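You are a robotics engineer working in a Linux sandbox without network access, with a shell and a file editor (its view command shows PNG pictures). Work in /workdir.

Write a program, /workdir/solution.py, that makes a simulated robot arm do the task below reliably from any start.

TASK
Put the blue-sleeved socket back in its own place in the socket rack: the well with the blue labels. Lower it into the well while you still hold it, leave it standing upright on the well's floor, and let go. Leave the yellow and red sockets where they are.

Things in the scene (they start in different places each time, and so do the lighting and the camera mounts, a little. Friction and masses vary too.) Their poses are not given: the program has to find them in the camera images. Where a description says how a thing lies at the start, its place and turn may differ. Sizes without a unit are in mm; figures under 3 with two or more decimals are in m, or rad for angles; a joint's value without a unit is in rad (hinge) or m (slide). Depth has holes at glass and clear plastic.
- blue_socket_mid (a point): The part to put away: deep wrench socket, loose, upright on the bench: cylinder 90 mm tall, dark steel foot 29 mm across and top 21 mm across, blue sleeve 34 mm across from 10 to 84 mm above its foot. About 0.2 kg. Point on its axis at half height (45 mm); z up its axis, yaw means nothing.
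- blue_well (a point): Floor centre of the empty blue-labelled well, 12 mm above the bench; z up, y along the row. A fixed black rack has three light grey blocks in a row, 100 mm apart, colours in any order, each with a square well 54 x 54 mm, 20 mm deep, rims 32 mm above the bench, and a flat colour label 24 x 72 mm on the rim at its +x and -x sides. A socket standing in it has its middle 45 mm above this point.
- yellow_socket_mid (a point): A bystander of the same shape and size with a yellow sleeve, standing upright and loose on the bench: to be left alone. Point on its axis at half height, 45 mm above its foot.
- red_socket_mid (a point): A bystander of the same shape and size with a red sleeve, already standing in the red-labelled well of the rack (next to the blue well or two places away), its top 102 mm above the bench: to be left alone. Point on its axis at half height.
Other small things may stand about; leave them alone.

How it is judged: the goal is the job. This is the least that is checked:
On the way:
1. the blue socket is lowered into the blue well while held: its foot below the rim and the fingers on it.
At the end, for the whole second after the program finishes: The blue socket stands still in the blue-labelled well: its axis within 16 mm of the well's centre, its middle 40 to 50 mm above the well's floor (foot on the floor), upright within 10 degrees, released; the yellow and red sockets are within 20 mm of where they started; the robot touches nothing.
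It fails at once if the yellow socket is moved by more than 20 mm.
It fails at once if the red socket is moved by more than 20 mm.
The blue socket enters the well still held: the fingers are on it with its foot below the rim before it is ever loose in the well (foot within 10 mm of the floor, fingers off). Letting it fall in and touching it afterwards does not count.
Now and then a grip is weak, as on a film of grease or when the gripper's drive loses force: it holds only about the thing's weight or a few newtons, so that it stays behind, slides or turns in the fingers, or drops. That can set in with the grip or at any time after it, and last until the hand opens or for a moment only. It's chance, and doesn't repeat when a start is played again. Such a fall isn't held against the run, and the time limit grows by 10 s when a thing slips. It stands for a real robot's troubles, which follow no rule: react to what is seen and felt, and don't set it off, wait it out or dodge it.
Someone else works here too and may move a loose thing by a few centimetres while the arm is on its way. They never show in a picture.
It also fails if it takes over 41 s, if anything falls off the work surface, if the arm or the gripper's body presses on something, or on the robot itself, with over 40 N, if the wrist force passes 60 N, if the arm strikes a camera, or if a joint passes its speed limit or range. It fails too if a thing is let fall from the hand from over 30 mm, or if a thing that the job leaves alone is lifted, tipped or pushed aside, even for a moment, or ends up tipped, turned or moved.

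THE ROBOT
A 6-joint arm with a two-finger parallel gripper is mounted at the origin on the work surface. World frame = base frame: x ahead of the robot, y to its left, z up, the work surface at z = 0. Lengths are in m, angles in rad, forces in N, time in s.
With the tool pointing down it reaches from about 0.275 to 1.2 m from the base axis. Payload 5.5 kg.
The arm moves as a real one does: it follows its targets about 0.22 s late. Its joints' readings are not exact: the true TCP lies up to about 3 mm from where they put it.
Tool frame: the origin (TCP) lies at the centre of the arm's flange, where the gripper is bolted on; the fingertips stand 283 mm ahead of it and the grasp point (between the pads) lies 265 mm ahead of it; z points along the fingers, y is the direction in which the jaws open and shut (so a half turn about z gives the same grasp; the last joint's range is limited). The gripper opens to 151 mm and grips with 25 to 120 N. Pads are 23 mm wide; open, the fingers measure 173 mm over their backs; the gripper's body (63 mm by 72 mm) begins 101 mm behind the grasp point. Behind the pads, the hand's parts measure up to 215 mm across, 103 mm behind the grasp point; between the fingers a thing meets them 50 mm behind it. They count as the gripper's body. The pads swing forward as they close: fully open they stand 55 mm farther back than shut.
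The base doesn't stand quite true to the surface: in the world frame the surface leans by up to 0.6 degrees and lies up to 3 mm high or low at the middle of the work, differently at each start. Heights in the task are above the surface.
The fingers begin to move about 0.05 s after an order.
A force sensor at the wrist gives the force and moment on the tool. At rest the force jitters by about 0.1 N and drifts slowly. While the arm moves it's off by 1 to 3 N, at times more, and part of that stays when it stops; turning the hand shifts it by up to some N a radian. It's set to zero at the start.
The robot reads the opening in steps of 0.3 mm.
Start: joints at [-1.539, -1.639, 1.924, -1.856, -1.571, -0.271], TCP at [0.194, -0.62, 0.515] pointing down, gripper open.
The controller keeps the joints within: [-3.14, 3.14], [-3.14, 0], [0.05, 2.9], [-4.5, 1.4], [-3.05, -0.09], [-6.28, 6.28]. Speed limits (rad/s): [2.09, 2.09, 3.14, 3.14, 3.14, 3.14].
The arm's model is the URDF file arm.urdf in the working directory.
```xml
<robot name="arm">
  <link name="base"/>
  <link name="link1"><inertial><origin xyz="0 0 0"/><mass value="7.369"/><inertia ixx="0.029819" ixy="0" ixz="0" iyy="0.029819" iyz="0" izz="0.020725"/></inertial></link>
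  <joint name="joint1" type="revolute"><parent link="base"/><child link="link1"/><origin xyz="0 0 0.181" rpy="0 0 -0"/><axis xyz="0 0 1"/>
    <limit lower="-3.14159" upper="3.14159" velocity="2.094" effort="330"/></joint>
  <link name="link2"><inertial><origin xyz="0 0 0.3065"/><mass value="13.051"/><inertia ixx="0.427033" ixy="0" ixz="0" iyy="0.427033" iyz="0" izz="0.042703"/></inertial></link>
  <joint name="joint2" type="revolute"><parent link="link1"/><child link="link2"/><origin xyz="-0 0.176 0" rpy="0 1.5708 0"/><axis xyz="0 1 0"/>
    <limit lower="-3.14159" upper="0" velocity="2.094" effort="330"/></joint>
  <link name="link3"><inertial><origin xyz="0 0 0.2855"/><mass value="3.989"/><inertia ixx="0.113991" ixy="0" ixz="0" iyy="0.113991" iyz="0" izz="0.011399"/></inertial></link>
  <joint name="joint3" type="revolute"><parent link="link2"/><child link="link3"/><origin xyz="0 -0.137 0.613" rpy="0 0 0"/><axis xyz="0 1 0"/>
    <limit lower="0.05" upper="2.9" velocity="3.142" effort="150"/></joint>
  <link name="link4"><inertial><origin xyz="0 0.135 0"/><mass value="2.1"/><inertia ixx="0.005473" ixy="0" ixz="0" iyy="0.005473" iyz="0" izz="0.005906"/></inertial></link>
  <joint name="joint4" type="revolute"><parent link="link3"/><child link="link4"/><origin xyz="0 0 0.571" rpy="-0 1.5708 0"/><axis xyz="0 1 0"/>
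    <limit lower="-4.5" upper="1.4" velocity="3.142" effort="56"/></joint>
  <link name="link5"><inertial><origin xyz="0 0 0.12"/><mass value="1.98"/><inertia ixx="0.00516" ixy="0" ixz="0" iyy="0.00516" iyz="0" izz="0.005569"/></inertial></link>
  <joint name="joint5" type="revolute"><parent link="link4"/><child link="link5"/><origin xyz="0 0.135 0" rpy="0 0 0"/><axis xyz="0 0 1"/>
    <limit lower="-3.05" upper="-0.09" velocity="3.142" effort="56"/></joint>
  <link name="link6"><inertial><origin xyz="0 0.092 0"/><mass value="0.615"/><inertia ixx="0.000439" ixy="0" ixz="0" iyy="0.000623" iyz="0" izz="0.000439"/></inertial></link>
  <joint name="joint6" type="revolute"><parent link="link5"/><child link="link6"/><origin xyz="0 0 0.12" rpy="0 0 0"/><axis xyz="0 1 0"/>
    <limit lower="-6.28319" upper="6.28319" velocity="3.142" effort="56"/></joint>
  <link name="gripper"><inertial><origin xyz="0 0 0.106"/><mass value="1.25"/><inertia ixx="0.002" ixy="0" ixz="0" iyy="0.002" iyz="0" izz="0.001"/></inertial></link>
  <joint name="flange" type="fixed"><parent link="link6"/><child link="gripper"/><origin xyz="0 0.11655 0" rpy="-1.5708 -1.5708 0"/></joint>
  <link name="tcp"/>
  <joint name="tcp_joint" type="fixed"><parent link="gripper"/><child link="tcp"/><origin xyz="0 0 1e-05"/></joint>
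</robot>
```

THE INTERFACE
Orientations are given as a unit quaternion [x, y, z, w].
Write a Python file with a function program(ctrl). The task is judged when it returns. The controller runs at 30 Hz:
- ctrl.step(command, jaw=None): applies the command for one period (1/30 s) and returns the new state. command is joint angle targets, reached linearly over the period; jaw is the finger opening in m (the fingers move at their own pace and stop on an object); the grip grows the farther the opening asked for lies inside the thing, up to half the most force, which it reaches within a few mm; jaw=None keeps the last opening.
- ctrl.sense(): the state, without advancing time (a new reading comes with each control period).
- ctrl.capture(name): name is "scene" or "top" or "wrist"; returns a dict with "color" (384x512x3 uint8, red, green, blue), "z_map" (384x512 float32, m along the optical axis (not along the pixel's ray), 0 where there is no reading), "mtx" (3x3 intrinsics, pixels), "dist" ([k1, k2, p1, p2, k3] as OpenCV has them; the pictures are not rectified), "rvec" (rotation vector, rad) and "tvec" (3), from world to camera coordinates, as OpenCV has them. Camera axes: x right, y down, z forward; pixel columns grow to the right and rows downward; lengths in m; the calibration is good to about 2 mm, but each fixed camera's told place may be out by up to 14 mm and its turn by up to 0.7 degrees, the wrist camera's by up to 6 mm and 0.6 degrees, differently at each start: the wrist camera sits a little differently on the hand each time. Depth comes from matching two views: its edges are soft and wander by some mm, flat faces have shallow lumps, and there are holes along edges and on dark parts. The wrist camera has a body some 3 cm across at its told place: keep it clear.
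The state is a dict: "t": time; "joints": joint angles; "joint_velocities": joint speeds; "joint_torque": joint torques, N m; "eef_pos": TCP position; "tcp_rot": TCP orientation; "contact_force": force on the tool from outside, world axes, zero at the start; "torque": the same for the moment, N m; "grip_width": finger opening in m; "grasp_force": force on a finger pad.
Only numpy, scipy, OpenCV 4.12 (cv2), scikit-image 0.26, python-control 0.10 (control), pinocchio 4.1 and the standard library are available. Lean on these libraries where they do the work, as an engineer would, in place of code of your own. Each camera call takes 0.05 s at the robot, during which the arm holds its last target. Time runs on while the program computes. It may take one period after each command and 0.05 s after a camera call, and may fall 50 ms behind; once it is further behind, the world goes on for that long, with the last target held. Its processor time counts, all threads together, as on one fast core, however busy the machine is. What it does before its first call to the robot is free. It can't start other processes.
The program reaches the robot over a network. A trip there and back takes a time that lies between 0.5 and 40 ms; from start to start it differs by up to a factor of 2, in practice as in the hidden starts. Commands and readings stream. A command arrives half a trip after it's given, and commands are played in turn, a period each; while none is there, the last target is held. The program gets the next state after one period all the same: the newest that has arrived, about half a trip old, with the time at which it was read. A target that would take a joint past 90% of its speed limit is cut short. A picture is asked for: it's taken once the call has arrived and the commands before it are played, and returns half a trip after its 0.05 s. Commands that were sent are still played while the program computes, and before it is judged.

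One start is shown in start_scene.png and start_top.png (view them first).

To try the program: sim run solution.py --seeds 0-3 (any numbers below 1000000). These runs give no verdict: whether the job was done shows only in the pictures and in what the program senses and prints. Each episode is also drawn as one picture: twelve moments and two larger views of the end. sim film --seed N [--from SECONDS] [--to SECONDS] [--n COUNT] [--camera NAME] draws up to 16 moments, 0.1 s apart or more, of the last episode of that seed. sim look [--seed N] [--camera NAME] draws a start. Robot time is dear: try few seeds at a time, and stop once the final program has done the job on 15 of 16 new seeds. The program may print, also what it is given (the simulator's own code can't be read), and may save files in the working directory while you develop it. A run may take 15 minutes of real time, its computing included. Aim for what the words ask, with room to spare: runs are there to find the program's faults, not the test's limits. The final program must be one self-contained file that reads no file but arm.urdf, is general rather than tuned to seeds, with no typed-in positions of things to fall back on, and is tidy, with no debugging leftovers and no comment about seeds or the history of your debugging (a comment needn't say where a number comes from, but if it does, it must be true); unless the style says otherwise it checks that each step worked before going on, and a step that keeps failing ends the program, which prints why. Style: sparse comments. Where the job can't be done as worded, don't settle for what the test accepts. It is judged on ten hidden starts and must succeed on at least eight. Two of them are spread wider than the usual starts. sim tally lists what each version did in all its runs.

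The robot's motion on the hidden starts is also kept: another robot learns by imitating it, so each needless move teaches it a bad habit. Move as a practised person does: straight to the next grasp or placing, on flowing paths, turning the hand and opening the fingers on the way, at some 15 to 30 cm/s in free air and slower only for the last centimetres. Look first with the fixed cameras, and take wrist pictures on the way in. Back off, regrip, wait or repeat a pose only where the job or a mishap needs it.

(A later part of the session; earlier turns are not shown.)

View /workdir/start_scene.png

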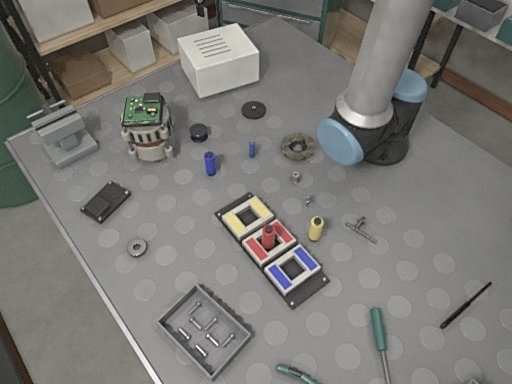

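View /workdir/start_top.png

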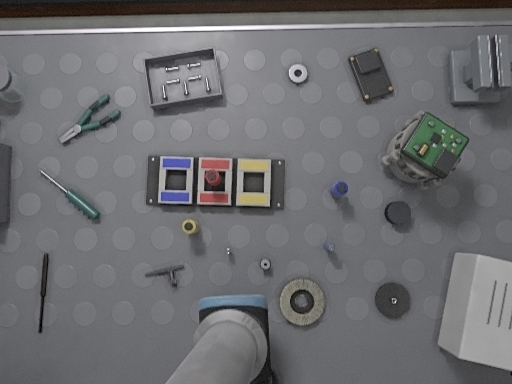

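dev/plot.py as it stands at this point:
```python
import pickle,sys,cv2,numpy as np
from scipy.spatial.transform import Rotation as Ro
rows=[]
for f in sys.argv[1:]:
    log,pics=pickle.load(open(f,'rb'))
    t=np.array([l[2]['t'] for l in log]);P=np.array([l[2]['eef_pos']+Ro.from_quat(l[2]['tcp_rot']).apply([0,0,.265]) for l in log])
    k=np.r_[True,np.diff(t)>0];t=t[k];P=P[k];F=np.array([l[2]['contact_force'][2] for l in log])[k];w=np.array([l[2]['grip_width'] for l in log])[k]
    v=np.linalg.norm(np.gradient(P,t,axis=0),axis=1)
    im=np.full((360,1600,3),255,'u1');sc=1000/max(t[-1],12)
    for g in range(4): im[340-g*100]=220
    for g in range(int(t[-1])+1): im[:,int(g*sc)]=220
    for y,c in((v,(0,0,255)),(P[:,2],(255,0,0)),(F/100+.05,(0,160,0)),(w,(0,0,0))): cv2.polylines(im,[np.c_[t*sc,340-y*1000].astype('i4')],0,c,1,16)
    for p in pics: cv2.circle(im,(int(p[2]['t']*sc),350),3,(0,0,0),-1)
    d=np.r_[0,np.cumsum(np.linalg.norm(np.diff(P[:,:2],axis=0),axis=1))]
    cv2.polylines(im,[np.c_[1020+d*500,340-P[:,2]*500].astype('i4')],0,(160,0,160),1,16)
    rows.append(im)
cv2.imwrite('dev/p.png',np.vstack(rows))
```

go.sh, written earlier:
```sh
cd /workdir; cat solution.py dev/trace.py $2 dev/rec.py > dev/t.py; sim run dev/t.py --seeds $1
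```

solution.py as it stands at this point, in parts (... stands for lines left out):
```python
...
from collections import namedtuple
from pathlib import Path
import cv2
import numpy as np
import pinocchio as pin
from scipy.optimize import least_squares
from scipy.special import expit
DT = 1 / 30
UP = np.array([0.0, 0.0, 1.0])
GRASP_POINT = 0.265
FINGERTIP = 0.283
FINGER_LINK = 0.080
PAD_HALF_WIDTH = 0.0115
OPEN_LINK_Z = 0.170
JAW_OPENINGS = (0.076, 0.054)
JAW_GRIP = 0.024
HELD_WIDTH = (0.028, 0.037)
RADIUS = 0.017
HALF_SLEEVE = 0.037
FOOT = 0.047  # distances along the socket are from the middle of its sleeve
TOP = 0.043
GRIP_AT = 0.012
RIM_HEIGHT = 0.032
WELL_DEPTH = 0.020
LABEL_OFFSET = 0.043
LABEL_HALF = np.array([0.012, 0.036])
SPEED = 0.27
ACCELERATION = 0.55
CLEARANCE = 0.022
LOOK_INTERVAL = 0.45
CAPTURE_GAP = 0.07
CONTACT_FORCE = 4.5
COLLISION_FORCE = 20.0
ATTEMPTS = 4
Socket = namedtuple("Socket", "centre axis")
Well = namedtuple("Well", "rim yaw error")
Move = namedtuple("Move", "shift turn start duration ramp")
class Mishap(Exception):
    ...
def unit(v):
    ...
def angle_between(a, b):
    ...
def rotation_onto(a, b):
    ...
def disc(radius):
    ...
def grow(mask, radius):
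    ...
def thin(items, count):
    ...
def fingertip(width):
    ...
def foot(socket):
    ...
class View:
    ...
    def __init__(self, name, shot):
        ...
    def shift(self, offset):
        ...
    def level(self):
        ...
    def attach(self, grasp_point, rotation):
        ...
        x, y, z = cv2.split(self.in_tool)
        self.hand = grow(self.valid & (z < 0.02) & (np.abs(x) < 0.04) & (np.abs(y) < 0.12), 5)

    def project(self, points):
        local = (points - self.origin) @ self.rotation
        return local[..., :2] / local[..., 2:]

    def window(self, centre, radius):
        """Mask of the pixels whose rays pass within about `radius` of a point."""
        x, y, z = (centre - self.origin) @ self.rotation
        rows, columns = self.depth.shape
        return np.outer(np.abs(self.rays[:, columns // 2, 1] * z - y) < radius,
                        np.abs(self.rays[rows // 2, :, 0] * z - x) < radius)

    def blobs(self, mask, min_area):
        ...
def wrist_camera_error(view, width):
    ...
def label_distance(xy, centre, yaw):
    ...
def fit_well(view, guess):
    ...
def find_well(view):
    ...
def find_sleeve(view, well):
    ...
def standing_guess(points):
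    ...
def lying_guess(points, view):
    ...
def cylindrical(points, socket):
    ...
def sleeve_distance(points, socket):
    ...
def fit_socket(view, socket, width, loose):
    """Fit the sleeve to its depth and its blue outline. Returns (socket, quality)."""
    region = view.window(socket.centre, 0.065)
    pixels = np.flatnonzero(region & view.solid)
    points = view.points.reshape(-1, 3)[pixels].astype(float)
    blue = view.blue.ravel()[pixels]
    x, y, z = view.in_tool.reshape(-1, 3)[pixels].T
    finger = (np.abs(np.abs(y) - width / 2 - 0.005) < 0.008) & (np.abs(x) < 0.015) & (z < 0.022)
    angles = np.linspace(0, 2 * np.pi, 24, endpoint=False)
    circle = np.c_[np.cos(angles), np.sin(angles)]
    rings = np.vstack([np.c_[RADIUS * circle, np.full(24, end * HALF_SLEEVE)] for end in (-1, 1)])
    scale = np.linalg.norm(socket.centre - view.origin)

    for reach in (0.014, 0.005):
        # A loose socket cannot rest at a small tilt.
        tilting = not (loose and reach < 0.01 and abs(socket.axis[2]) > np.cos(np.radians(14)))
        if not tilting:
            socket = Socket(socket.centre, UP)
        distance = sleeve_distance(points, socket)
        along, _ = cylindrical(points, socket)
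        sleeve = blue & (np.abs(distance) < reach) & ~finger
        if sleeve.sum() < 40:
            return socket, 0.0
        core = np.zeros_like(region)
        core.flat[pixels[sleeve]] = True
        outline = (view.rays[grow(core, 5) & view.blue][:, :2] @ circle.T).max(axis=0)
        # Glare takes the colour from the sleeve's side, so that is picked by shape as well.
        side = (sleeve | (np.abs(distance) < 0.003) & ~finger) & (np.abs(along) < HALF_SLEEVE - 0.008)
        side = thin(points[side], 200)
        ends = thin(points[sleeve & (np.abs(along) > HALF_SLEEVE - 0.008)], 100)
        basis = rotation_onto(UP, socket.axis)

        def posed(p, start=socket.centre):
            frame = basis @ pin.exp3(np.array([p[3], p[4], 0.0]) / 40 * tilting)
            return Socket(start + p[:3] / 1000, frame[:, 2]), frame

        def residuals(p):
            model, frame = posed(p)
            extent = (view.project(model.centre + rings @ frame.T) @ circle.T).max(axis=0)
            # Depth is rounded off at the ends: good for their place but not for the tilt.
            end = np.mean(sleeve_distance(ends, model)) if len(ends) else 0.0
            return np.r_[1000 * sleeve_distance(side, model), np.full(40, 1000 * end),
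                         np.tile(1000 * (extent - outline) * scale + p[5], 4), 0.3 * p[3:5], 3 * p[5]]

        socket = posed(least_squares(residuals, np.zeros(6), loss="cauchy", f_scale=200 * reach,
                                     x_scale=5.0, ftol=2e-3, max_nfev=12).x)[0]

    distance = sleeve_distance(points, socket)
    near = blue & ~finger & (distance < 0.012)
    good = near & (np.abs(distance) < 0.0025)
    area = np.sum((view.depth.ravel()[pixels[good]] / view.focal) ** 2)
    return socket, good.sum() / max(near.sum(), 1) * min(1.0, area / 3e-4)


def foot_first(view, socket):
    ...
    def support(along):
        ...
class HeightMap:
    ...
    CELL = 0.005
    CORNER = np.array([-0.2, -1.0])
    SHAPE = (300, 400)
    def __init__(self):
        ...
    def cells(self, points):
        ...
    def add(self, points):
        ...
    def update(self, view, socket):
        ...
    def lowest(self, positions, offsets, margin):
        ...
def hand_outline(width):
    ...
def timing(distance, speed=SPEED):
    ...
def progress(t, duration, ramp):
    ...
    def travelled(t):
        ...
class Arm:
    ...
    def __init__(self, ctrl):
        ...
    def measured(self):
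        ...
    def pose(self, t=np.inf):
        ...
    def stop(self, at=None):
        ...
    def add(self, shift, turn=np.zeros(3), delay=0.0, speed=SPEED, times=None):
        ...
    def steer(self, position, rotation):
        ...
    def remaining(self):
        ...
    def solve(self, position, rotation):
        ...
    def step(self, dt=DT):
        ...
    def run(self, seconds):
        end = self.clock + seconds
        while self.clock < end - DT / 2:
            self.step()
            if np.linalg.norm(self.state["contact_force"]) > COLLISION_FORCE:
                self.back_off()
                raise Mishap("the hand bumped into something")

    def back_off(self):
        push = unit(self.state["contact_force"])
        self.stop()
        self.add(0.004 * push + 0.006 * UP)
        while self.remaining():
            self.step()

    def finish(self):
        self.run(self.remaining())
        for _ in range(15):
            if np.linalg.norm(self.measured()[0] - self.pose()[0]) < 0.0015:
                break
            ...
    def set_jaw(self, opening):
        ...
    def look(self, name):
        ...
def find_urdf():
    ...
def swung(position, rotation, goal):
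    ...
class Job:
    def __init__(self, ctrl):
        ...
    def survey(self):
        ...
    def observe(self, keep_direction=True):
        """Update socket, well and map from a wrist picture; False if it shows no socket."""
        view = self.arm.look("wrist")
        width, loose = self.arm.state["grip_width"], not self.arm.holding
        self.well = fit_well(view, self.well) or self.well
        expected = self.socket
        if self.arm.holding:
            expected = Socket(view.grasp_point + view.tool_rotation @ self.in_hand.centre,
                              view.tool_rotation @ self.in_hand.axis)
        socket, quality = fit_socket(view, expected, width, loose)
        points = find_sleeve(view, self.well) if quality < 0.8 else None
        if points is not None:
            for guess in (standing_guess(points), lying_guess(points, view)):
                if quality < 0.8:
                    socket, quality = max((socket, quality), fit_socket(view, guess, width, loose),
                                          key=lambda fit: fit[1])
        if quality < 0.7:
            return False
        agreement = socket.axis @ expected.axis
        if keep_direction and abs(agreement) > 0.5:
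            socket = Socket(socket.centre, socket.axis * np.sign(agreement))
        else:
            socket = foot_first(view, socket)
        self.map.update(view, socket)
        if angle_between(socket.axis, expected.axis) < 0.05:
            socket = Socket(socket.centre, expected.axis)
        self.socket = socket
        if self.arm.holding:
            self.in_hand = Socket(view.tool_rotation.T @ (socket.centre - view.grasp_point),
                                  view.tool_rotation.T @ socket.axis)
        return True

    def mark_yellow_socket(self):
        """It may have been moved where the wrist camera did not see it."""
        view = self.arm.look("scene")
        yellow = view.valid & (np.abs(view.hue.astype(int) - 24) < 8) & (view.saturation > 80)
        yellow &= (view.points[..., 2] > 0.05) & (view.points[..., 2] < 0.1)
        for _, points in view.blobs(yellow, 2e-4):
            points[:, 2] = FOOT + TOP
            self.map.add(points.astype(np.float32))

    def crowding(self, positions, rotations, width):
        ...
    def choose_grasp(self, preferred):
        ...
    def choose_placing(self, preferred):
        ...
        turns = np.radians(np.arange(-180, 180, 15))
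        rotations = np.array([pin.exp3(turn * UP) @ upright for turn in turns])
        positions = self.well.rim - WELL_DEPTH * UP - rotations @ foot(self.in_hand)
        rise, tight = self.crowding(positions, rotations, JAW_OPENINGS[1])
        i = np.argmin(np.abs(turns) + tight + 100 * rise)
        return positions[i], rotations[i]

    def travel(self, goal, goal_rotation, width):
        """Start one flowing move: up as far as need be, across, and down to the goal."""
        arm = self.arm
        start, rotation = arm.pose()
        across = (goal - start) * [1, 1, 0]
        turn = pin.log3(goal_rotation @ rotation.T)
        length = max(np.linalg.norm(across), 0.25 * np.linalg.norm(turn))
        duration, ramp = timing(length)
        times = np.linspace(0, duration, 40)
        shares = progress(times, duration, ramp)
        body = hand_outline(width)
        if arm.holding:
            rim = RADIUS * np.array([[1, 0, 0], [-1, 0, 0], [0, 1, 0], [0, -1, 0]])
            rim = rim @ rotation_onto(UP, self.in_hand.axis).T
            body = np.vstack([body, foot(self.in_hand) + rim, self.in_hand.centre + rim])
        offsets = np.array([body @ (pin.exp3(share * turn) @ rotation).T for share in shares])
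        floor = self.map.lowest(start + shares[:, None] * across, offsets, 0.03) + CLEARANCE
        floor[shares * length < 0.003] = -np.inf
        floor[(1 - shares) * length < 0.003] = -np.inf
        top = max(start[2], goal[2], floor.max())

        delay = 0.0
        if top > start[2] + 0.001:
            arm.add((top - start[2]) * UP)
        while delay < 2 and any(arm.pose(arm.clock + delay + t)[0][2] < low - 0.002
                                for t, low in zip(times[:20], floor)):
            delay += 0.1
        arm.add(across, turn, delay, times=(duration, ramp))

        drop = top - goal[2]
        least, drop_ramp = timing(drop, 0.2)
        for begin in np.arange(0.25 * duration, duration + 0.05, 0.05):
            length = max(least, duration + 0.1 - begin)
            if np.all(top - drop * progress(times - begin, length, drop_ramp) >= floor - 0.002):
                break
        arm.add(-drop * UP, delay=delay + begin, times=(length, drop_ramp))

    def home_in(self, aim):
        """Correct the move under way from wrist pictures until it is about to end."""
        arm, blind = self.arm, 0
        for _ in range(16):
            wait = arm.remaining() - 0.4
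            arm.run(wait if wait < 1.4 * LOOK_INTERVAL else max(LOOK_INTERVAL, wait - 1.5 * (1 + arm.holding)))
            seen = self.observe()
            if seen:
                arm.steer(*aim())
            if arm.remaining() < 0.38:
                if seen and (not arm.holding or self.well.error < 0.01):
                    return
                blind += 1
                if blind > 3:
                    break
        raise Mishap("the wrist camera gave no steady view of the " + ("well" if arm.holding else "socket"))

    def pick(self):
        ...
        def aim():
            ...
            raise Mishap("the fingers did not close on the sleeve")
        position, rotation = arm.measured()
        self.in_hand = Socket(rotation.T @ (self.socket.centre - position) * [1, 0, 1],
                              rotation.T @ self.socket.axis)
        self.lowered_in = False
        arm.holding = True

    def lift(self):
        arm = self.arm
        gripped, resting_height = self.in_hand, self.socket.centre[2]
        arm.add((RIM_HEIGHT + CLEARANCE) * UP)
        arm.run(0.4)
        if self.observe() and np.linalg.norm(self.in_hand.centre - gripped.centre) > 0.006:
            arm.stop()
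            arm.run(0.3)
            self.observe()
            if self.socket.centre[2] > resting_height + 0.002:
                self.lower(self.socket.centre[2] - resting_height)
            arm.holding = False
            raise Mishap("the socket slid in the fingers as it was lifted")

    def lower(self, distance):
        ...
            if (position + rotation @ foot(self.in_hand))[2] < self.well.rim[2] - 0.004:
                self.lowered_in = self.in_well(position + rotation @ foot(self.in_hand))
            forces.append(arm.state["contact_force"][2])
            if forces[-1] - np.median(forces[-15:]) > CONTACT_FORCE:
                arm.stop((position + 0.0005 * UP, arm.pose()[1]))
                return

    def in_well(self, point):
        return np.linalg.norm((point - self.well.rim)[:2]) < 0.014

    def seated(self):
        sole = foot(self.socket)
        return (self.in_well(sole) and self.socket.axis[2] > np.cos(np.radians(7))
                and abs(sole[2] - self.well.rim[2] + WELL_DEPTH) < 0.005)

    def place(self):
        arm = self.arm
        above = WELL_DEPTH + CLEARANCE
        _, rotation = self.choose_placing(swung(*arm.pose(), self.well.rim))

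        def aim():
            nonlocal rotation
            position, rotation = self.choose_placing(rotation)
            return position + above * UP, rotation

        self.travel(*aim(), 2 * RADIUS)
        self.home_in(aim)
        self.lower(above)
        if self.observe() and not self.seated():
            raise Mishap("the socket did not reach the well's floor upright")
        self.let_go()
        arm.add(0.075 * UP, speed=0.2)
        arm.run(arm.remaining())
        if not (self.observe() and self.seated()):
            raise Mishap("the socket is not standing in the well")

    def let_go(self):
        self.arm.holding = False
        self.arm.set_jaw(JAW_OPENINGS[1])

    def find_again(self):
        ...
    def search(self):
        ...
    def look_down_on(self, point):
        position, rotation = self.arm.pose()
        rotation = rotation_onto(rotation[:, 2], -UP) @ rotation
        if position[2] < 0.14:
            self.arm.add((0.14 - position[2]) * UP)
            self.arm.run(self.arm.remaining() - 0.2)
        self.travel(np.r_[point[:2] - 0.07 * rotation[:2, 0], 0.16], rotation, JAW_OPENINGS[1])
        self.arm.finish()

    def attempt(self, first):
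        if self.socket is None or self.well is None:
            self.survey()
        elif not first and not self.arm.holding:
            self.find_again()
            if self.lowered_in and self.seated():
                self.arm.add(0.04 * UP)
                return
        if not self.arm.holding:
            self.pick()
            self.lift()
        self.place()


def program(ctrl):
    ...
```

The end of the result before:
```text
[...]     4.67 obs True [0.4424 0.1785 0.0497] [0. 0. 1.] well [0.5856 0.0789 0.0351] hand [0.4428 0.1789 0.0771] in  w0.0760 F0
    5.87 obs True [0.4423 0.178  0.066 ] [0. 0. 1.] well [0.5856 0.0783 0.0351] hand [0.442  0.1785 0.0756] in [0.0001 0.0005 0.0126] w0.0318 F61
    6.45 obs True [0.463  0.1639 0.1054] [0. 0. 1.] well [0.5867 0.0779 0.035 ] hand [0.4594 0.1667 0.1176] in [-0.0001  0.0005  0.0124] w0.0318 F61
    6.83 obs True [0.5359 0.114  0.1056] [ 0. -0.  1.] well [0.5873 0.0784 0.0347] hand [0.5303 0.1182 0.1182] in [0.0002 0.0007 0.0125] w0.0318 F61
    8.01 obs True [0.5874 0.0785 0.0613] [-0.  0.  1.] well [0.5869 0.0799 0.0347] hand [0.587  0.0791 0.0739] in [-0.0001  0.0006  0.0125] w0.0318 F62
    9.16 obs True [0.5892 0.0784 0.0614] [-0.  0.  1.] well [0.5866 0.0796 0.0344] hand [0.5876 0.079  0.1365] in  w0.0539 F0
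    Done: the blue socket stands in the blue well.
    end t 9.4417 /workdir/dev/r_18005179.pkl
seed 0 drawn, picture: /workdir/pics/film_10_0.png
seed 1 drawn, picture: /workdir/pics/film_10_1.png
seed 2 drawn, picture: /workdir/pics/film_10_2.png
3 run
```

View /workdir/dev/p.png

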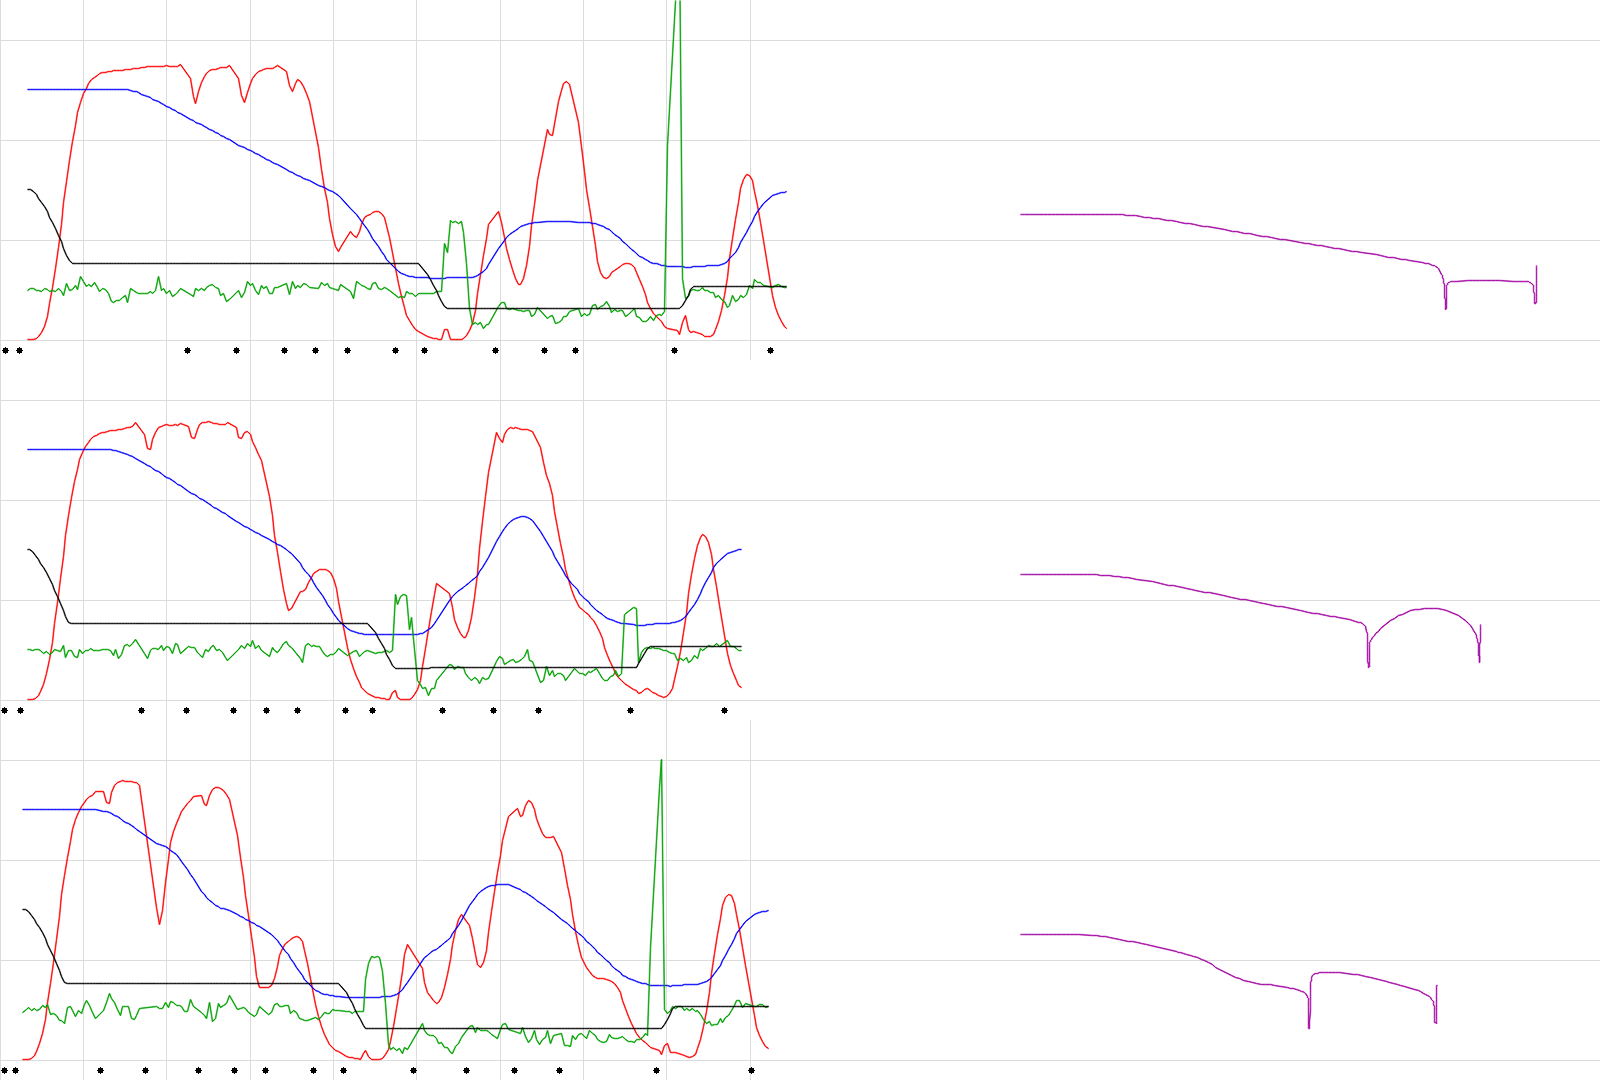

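```bash
cd /workdir; python3 - <<'E'
s=open('solution.py').read()
def rep(a,b):
    global s
    assert s.count(a)==1,a
    s=s.replace(a,b)
rep("""    def window(self""","""    def frames(self, points):
        return bool(np.all(np.abs(self.project(points)) < 0.93 * self.rays[-1, -1, :2]))

    def window(self""")
rep("""        outline = (view.rays[grow(core, 5) & view.blue][:, :2] @ circle.T).max(axis=0)
""","""        silhouette = grow(core, 4) & view.blue
        silhouette.flat[pixels[distance > 0.014]] = False
        outline = (view.rays[silhouette][:, :2] @ circle.T).max(axis=0)
""")
rep("""    distance = sleeve_distance(points, socket)
    near =""","""    if not view.frames(socket.centre + np.outer([-FOOT, TOP], socket.axis)):
        return socket, 0.0
    distance = sleeve_distance(points, socket)
    near =""")
rep("""        expected = self.socket
        if self.arm.holding:
            expected = Socket(view.grasp_point + view.tool_rotation @ self.in_hand.centre,
                              view.tool_rotation @ self.in_hand.axis)
""","""        if self.arm.holding:
            self.socket = self.carried(view.grasp_point, view.tool_rotation)
        expected = self.socket
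""")
rep("""        if angle_between(socket.axis, expected.axis) < 0.05:
""","""        if self.arm.holding:
            jaws = view.tool_rotation[:, 1]
            socket = Socket(socket.centre, unit(socket.axis - (socket.axis @ jaws) * jaws))
        if angle_between(socket.axis, expected.axis) < (0.06 if self.arm.holding else 0.03):
""")
rep("""    def mark_yellow""","""    def carried(self, position, rotation):
        return Socket(position + rotation @ self.in_hand.centre, rotation @ self.in_hand.axis)

    def mark_yellow""")
rep("def travel(self, goal, goal_rotation, width):","def travel(self, goal, goal_rotation, width, delay=0.0):")
rep("""CLEARANCE
        floor[shares""","""CLEARANCE
        floor = np.maximum(floor, goal[2] - 0.025)
        floor[shares""")
rep("""        delay = 0.0
        if top""","""        if top""")
rep("delay += 0.1","delay += 0.05")
rep("""            arm.run(wait if wait < 1.4 * LOOK_INTERVAL else max(LOOK_INTERVAL, wait - 1.5 * (1 + arm.holding)))
""","""            if wait > 1.4 * LOOK_INTERVAL:
                wait = LOOK_INTERVAL if arm.holding else max(LOOK_INTERVAL, wait - 0.6)
            arm.run(wait)
""")
a=s.index("    def lift(self)");b=s.index("    def in_well")
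s=s[:a]+'''    def check_lift(self):
        """If the socket has not come up with the hand, set it down for a new grip."""
        arm = self.arm
        gripped, resting_height = self.in_hand, self.socket.centre[2]
        arm.run(0.36)
        if self.observe() and np.linalg.norm(self.in_hand.centre - gripped.centre) > 0.005:
            arm.stop()
            arm.run(0.3)
            self.observe()
            if self.socket.centre[2] > resting_height + 0.002:
                self.lower(resting_height)
            arm.holding = False
            raise Mishap("the socket slid in the fingers as it was lifted")

    def lower(self, height):
        """Bring the socket's centre down to about `height`, creeping at the end, until it lands."""
        arm = self.arm

        def gap():
            return self.carried(*arm.pose()).centre[2] - height - 0.003

        far = gap() > 0.02
        arm.add(-gap() * UP, speed=0.07)
        if far:
            if self.feel(0.3):
                return
            self.observe()
            arm.add(-gap() * UP, speed=0.07)
        arm.add(-0.01 * UP, delay=max(arm.remaining() - 0.15, 0), speed=0.011)
        self.feel(arm.remaining() + 0.3)

    def feel(self, seconds):
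        """Go on with the move under way; stop and return True on touching down."""
        arm = self.arm
        forces = [arm.state["contact_force"][2]]
        end = arm.clock + seconds
        while arm.clock < end:
            arm.step()
            position, rotation = arm.measured()
            sole = foot(self.carried(position, rotation))
            self.lowered_in |= self.in_well(sole) and sole[2] < self.well.rim[2] - 0.003
            forces.append(arm.state["contact_force"][2])
            if forces[-1] - np.median(forces[-15:]) > CONTACT_FORCE:
                arm.brake()
                return True
        return False

'''+s[b:]
rep("""    def back_off(self):
        push = unit(self.state["contact_force"])
        self.stop()
        self.add(0.004 * push + 0.006 * UP)
        while self.remaining():
            self.step()
""","""    def brake(self):
        \"\"\"Stop where the hand is, briefly aiming behind it to cancel the arm's lag.\"\"\"
        position, rotation = self.measured()
        kick = 0.7 * (position - self.pose(self.clock)[0])
        self.stop((position + kick, rotation))
        self.add(-kick + 0.0003 * UP, times=(0.16, 0.08))
        while self.remaining():
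            self.step()
""")
rep("""                self.back_off()
""","""                push = unit(self.state["contact_force"])
                self.brake()
                self.add(0.005 * push)
                while self.remaining():
                    self.step()
""")
rep("def place(self):","def place(self, lifting):")
rep("""        self.travel(*aim(), 2 * RADIUS)
        self.home_in(aim)
        self.lower(above)
        if self.observe() and not self.seated():
""","""        self.travel(*aim(), 2 * RADIUS, delay=0.42 if lifting else 0.0)
        if lifting:
            self.check_lift()
        self.home_in(aim)
        self.lower(self.well.rim[2] - WELL_DEPTH + FOOT)
        self.observe()
        if not self.seated():
""")
rep("""        self.arm.set_jaw(JAW_OPENINGS[1])
""","""        if self.arm.state["grip_width"] < JAW_OPENINGS[1] - 0.002:
            self.arm.set_jaw(JAW_OPENINGS[1])
""")
rep("""        if position[2] < 0.14:
            self.arm.add((0.14 - position[2]) * UP)
            self.arm.run(self.arm.remaining() - 0.2)
""","")
rep("position, rotation = self.arm.pose()\n        rotation = rotation_onto","rotation = self.arm.pose()[1]\n        rotation = rotation_onto")
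rep("""        if not self.arm.holding:
            self.pick()
            self.lift()
        self.place()
""","""        lifting = not self.arm.holding
        if lifting:
            self.pick()
        self.place(lifting)
""")
open('solution.py','w').write(s)
E
bash dev/go.sh 3-8; python3 dev/plot.py $(ls -t dev/r_*|head -5)
```

View /workdir/dev/p.png

```text
seed 3: ran (10.1 s, 0.25 s of it while the program computed)
  peaks (forces smoothed over 0.04 s; joint_speed as a share of its limit): {'wrist_N': 13.49, 'joint_speed': 0.29}; upsets: ['blue_socket was moved 25 mm at 2.0 s']
  printed:
    1.98 obs True [ 0.4804 -0.1297  0.0465] [0. 0. 1.] well [ 0.6286 -0.0246  0.0311] hand [ 0.3657 -0.3356  0.2082] in  w0.0760 F0
    2.58 obs True [ 0.4669 -0.1082  0.0476] [0. 0. 1.] well [ 0.6272 -0.0159  0.0351] hand [ 0.4473 -0.1889  0.1663] in  w0.0760 F0
    2.77 obs True [ 0.4664 -0.1076  0.0474] [0. 0. 1.] well [ 0.6274 -0.0166  0.0346] hand [ 0.467  -0.1539  0.1547] in  w0.0760 F0
    3.14 obs True [ 0.4665 -0.1083  0.0471] [0. 0. 1.] well [ 0.6269 -0.0161  0.0344] hand [ 0.4722 -0.1191  0.1379] in  w0.0760 F0
    3.71 obs True [ 0.4668 -0.1085  0.047 ] [0. 0. 1.] well [ 0.627  -0.0166  0.0344] hand [ 0.4667 -0.1085  0.0736] in  w0.0760 F0
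    4.85 obs True [ 0.4666 -0.1081  0.059 ] [ 0. -0.  1.] well [ 0.627  -0.0166  0.0345] hand [ 0.4661 -0.1081  0.07  ] in [ 0.0005 -0.0001  0.0129] w0.0318 F61
    5.42 obs True [ 0.497  -0.0915  0.106 ] [ 0. -0.  1.] well [ 0.627  -0.0161  0.0342] hand [ 0.4936 -0.0932  0.1183] in [ 0.0005 -0.0003  0.0125] w0.0318 F61
    5.83 obs True [ 0.5767 -0.0459  0.1066] [ 0. -0.  1.] well [ 0.6274 -0.0157  0.0347] hand [ 0.5727 -0.0483  0.1195] in [ 0.0005 -0.0006  0.0128] w0.0318 F61
    6.28 obs True [ 0.6247 -0.0174  0.0987] [ 0. -0.  1.] well [ 0.6277 -0.0154  0.035 ] hand [ 0.6238 -0.018   0.1125] in [ 0.0004 -0.0004  0.013 ] w0.0318 F61
    7.38 obs True [ 0.6276 -0.0163  0.0609] [-0.  0.  1.] well [ 0.6277 -0.0158  0.0349] hand [ 0.6271 -0.0163  0.0738] in [ 0.0006 -0.0001  0.0129] w0.0318 F61
    8.51 obs True [ 0.6265 -0.0158  0.0607] [-0.  0.  1.] well [ 0.6273 -0.0152  0.0347] hand [ 0.6272 -0.0164  0.1369] in  w0.0539 F0
    Done: the blue socket stands in the blue well.
    end t 8.7833 /workdir/dev/r_18111750.pkl
seed 4: ran (9.58 s, 0.17 s of it while the program computed)
  peaks (forces smoothed over 0.04 s; joint_speed as a share of its limit): {'wrist_N': 13.61, 'joint_speed': 0.26}
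  printed:
    1.63 obs True [ 0.4826 -0.2595  0.0514] [0. 0. 1.] well [ 0.6188 -0.0944  0.0318] hand [ 0.3361 -0.435   0.2206] in  w0.0760 F0
    2.23 obs True [ 0.4824 -0.2602  0.0525] [0. 0. 1.] well [ 0.6188 -0.0944  0.0318] hand [ 0.4436 -0.3106  0.1752] in  w0.0760 F0
    2.60 obs True [ 0.4822 -0.2607  0.0523] [0. 0. 1.] well [ 0.6263 -0.0954  0.0367] hand [ 0.4791 -0.2649  0.1468] in  w0.0760 F0
    3.17 obs True [ 0.4818 -0.261   0.0525] [0. 0. 1.] well [ 0.6263 -0.0954  0.0367] hand [ 0.4823 -0.2609  0.0789] in  w0.0760 F0
    4.32 obs True [ 0.4816 -0.2607  0.0646] [ 0. -0.  1.] well [ 0.6263 -0.0954  0.0367] hand [ 0.4819 -0.2604  0.0753] in [-0.0001  0.0004  0.0126] w0.0318 F61
    4.88 obs True [ 0.5049 -0.2351  0.1072] [ 0. -0.  1.] well [ 0.6263 -0.0962  0.0368] hand [ 0.503  -0.2374  0.1193] in [-0.0002  0.0003  0.0122] w0.0318 F61
    5.38 obs True [ 0.5882 -0.1407  0.1066] [ 0. -0.  1.] well [ 0.6264 -0.0967  0.0363] hand [ 0.5857 -0.1438  0.1192] in [-0.0002  0.0001  0.0126] w0.0318 F61
    5.83 obs True [ 0.6247 -0.0991  0.1002] [ 0. -0.  1.] well [ 0.6268 -0.0971  0.0363] hand [ 0.6245 -0.0988  0.1136] in [0.0001 0.0006 0.0126] w0.0318 F61
    6.86 obs True [ 0.6268 -0.0972  0.0633] [-0.  0.  1.] well [ 0.6269 -0.0972  0.0364] hand [ 0.6269 -0.0968  0.0759] in [0.     0.0005 0.0126] w0.0318 F61
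    7.99 obs True [ 0.6257 -0.0966  0.0631] [-0.  0.  1.] well [ 0.6265 -0.0965  0.0363] hand [ 0.627  -0.0968  0.139 ] in  w0.0539 F0
    Done: the blue socket stands in the blue well.
    end t 8.2667 /workdir/dev/r_18111527.pkl
seed 5: ran (10.76 s, 0.23 s of it while the program computed)
  peaks (forces smoothed over 0.04 s; joint_speed as a share of its limit): {'wrist_N': 10.66, 'joint_speed': 0.35}
  printed:
    2.99 obs False [0.5073 0.1286 0.0493] [0. 0. 1.] well [0.6296 0.2525 0.0313] hand [ 0.4207 -0.082   0.1884] in  w0.0760 F0
    3.59 obs True [0.5057 0.1265 0.0498] [0. 0. 1.] well [0.6296 0.2525 0.0313] hand [0.4832 0.0673 0.1611] in  w0.0760 F0
    3.97 obs True [0.5052 0.1272 0.0508] [0. 0. 1.] well [0.6287 0.2508 0.0362] hand [0.5046 0.1218 0.1423] in  w0.0760 F0
    4.53 obs True [0.5056 0.1267 0.0501] [0. 0. 1.] well [0.629  0.2504 0.0364] hand [0.5055 0.1271 0.0772] in  w0.0760 F0
    5.70 obs True [0.5053 0.1265 0.0623] [ 0. -0.  1.] well [0.629  0.2504 0.0365] hand [0.5051 0.1267 0.073 ] in [0.0001 0.0002 0.0126] w0.0318 F61
    6.27 obs True [0.5301 0.1507 0.1072] [0. 0. 1.] well [0.6285 0.2511 0.0362] hand [0.5278 0.1485 0.119 ] in [-0.0001  0.0001  0.012 ] w0.0318 F61
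    6.60 obs True [0.5889 0.2097 0.1068] [0. 0. 1.] well [0.6282 0.2515 0.0364] hand [0.5849 0.2052 0.1196] in [-0.0002 -0.0001  0.0126] w0.0318 F61
    7.04 obs True [0.6265 0.2493 0.1003] [ 0. -0.  1.] well [0.6283 0.2517 0.0366] hand [0.6262 0.249  0.1135] in [ 0.     -0.      0.0124] w0.0318 F61
    8.04 obs True [0.628  0.2512 0.0634] [0. 0. 1.] well [0.6284 0.2523 0.0366] hand [0.6283 0.2515 0.0757] in [-0.0003  0.0001  0.0123] w0.0318 F61
    9.18 obs True [0.6273 0.2508 0.0631] [0. 0. 1.] well [0.628  0.2519 0.0363] hand [0.6287 0.2515 0.1392] in  w0.0539 F0
    Done: the blue socket stands in the blue well.
    end t 9.4417 /workdir/dev/r_18111802.pkl
seed 6: ran (10.11 s, 0.07 s of it while the program computed)
  peaks (forces smoothed over 0.04 s; joint_speed as a share of its limit): {'wrist_N': 11.02, 'joint_speed': 0.3}
  printed:
    1.37 obs True [ 0.4133 -0.2684  0.0516] [0. 0. 1.] well [0.5686 0.1521 0.0322] hand [ 0.2945 -0.4607  0.2277] in  w0.0760 F0
    1.97 obs True [ 0.4124 -0.2686  0.0524] [0. 0. 1.] well [0.5686 0.1521 0.0322] hand [ 0.3796 -0.3248  0.1798] in  w0.0760 F0
    2.30 obs True [ 0.4117 -0.2689  0.052 ] [0. 0. 1.] well [0.5686 0.1521 0.0322] hand [ 0.4089 -0.276   0.1511] in  w0.0760 F0
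    2.87 obs True [ 0.4121 -0.2694  0.0518] [0. 0. 1.] well [0.5686 0.1521 0.0322] hand [ 0.4119 -0.2691  0.0821] in  w0.0760 F0
    4.04 obs True [ 0.4119 -0.2692  0.0628] [ 0. -0.  1.] well [0.5686 0.1521 0.0322] hand [ 0.4118 -0.2689  0.0732] in [0.0003 0.0001 0.0121] w0.0318 F61
    4.61 obs True [ 0.4251 -0.2373  0.1531] [ 0. -0.  1.] well [0.5686 0.1521 0.0322] hand [ 0.4237 -0.2405  0.1641] in [ 0.0002 -0.0001  0.012 ] w0.0318 F61
    5.17 obs True [ 0.4759 -0.1011  0.1591] [ 0. -0.  1.] well [0.5686 0.1521 0.0322] hand [ 0.4739 -0.1052  0.1712] in [0.0005 0.     0.0121] w0.0318 F61
    5.75 obs True [0.5294 0.0426 0.1456] [ 0. -0.  1.] well [0.5745 0.1567 0.0371] hand [0.5275 0.0386 0.1584] in [0.0003 0.0002 0.0117] w0.0318 F61
    5.95 obs True [0.548  0.0928 0.1314] [ 0. -0.  1.] well [0.5743 0.1563 0.037 ] hand [0.5461 0.0888 0.1446] in [0.0004 0.     0.012 ] w0.0318 F61
    6.38 obs True [0.5729 0.1531 0.1034] [ 0. -0.  1.] well [0.5746 0.1557 0.0367] hand [0.5723 0.1525 0.1167] in [0.0004 0.     0.0121] w0.0318 F61
    7.38 obs True [0.5743 0.1565 0.0641] [-0. -0.  1.] well [0.5748 0.1561 0.0368] hand [0.5741 0.1562 0.0762] in [ 0.0004 -0.0002  0.0121] w0.0318 F61
    8.53 obs True [0.5732 0.1564 0.064 ] [-0. -0.  1.] well [0.5742 0.1565 0.0367] hand [0.5742 0.1562 0.1394] in  w0.0539 F0
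    Done: the blue socket stands in the blue well.
    end t 8.7917 /workdir/dev/r_18117060.pkl
seed 7: ran (9.54 s, 0.05 s of it while the program computed)
  peaks (forces smoothed over 0.04 s; joint_speed as a share of its limit): {'wrist_N': 16.07, 'joint_speed': 0.27}
  printed:
    1.79 obs True [ 0.4443 -0.1429  0.0485] [0. 0. 1.] well [ 0.5755 -0.122   0.031 ] hand [ 0.3383 -0.3535  0.2118] in  w0.0760 F0
    2.41 obs True [ 0.4447 -0.1428  0.0496] [0. 0. 1.] well [ 0.5737 -0.1202  0.0351] hand [ 0.412  -0.2071  0.1706] in  w0.0760 F0
    2.79 obs True [ 0.4451 -0.1447  0.05  ] [0. 0. 1.] well [ 0.5738 -0.1201  0.0352] hand [ 0.4414 -0.1496  0.1447] in  w0.0760 F0
    3.38 obs True [ 0.4455 -0.1446  0.0495] [0. 0. 1.] well [ 0.5741 -0.1203  0.0354] hand [ 0.4452 -0.1447  0.0772] in  w0.0760 F0
    4.58 obs True [ 0.4452 -0.1444  0.0619] [ 0. -0.  1.] well [ 0.5742 -0.1205  0.0354] hand [ 0.4451 -0.1443  0.0716] in [0.0001 0.0001 0.0124] w0.0318 F61
    5.32 obs True [ 0.5166 -0.1323  0.106 ] [ 0. -0.  1.] well [ 0.5746 -0.1207  0.0357] hand [ 0.5106 -0.1331  0.1187] in [0.0003 0.0001 0.0126] w0.0318 F61
    5.76 obs True [ 0.5716 -0.1214  0.0998] [ 0. -0.  1.] well [ 0.5749 -0.121   0.0361] hand [ 0.5707 -0.1212  0.1133] in [0.0002 0.0002 0.0124] w0.0318 F61
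    6.80 obs True [ 0.5745 -0.121   0.0624] [-0.  0.  1.] well [ 0.575  -0.1212  0.0361] hand [ 0.5747 -0.1207  0.0751] in [0.     0.0004 0.0127] w0.0318 F61
    7.94 obs True [ 0.5735 -0.1209  0.0631] [-0.  0.  1.] well [ 0.5745 -0.1207  0.036 ] hand [ 0.5746 -0.1207  0.1374] in  w0.0539 F0
    Done: the blue socket stands in the blue well.
    end t 8.2167 /workdir/dev/r_18139925.pkl
seed 8: ran (9.79 s, 0.16 s of it while the program computed)
  peaks (forces smoothed over 0.04 s; joint_speed as a share of its limit): {'wrist_N': 15.83, 'joint_speed': 0.25}; upsets: ['blue_socket was moved 16 mm at 2.0 s']
  printed:
    1.48 obs True [ 0.4233 -0.244   0.0471] [0. 0. 1.] well [ 0.6346 -0.0132  0.0322] hand [ 0.3015 -0.4465  0.2256] in  w0.0760 F0
    2.08 obs True [ 0.4311 -0.2303  0.0495] [0. 0. 1.] well [ 0.6346 -0.0132  0.0322] hand [ 0.3876 -0.3049  0.1754] in  w0.0760 F0
    2.47 obs True [ 0.4308 -0.2301  0.0498] [0. 0. 1.] well [ 0.6346 -0.0132  0.0322] hand [ 0.4219 -0.247   0.1445] in  w0.0760 F0
    3.09 obs True [ 0.4311 -0.2303  0.0499] [0. 0. 1.] well [ 0.6346 -0.0132  0.0322] hand [ 0.4309 -0.2304  0.077 ] in  w0.0760 F0
    4.22 obs True [ 0.4305 -0.2303  0.0623] [ 0. -0.  1.] well [ 0.6346 -0.0132  0.0322] hand [ 0.4304 -0.2298  0.0719] in [0.0002 0.0004 0.0123] w0.0318 F61
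    4.79 obs True [ 0.4547 -0.2057  0.1093] [ 0. -0.  1.] well [ 0.6346 -0.0132  0.0322] hand [ 0.4513 -0.2088  0.1207] in [0.0002 0.0004 0.0116] w0.0318 F61
    5.38 obs True [ 0.5546 -0.0999  0.1096] [ 0. -0.  1.] well [ 0.6346 -0.0068  0.0334] hand [ 0.5498 -0.1043  0.1214] in [0.0003 0.0005 0.0119] w0.0318 F61
    5.58 obs True [ 0.592  -0.0594  0.1087] [ 0. -0.  1.] well [ 0.6344 -0.0068  0.0336] hand [ 0.5874 -0.064   0.1214] in [ 0.0004 -0.0001  0.0127] w0.0318 F61
    6.03 obs True [ 0.6321 -0.01    0.0999] [ 0. -0.  1.] well [ 0.634  -0.0071  0.034 ] hand [ 0.6314 -0.0102  0.1142] in [0.0002 0.0005 0.0127] w0.0318 F61
    7.04 obs True [ 0.6344 -0.0073  0.0613] [-0.  0.  1.] well [ 0.6337 -0.0071  0.034 ] hand [ 0.6343 -0.007   0.0737] in [0.0003 0.0003 0.0124] w0.0318 F61
    8.18 obs True [ 0.6333 -0.0078  0.061 ] [-0.  0.  1.] well [ 0.6333 -0.0073  0.0341] hand [ 0.6343 -0.007   0.1361] in  w0.0539 F0
    Done: the blue socket stands in the blue well.
    end t 8.4667 /workdir/dev/r_18143559.pkl
seed 3 drawn, picture: /workdir/pics/film_16_3.png
seed 4 drawn, picture: /workdir/pics/film_16_4.png
seed 5 drawn, picture: /workdir/pics/film_16_5.png
seed 6 drawn, picture: /workdir/pics/film_16_6.png
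seed 7 drawn, picture: /workdir/pics/film_16_7.png
seed 8 drawn, picture: /workdir/pics/film_16_8.png
6 run
```

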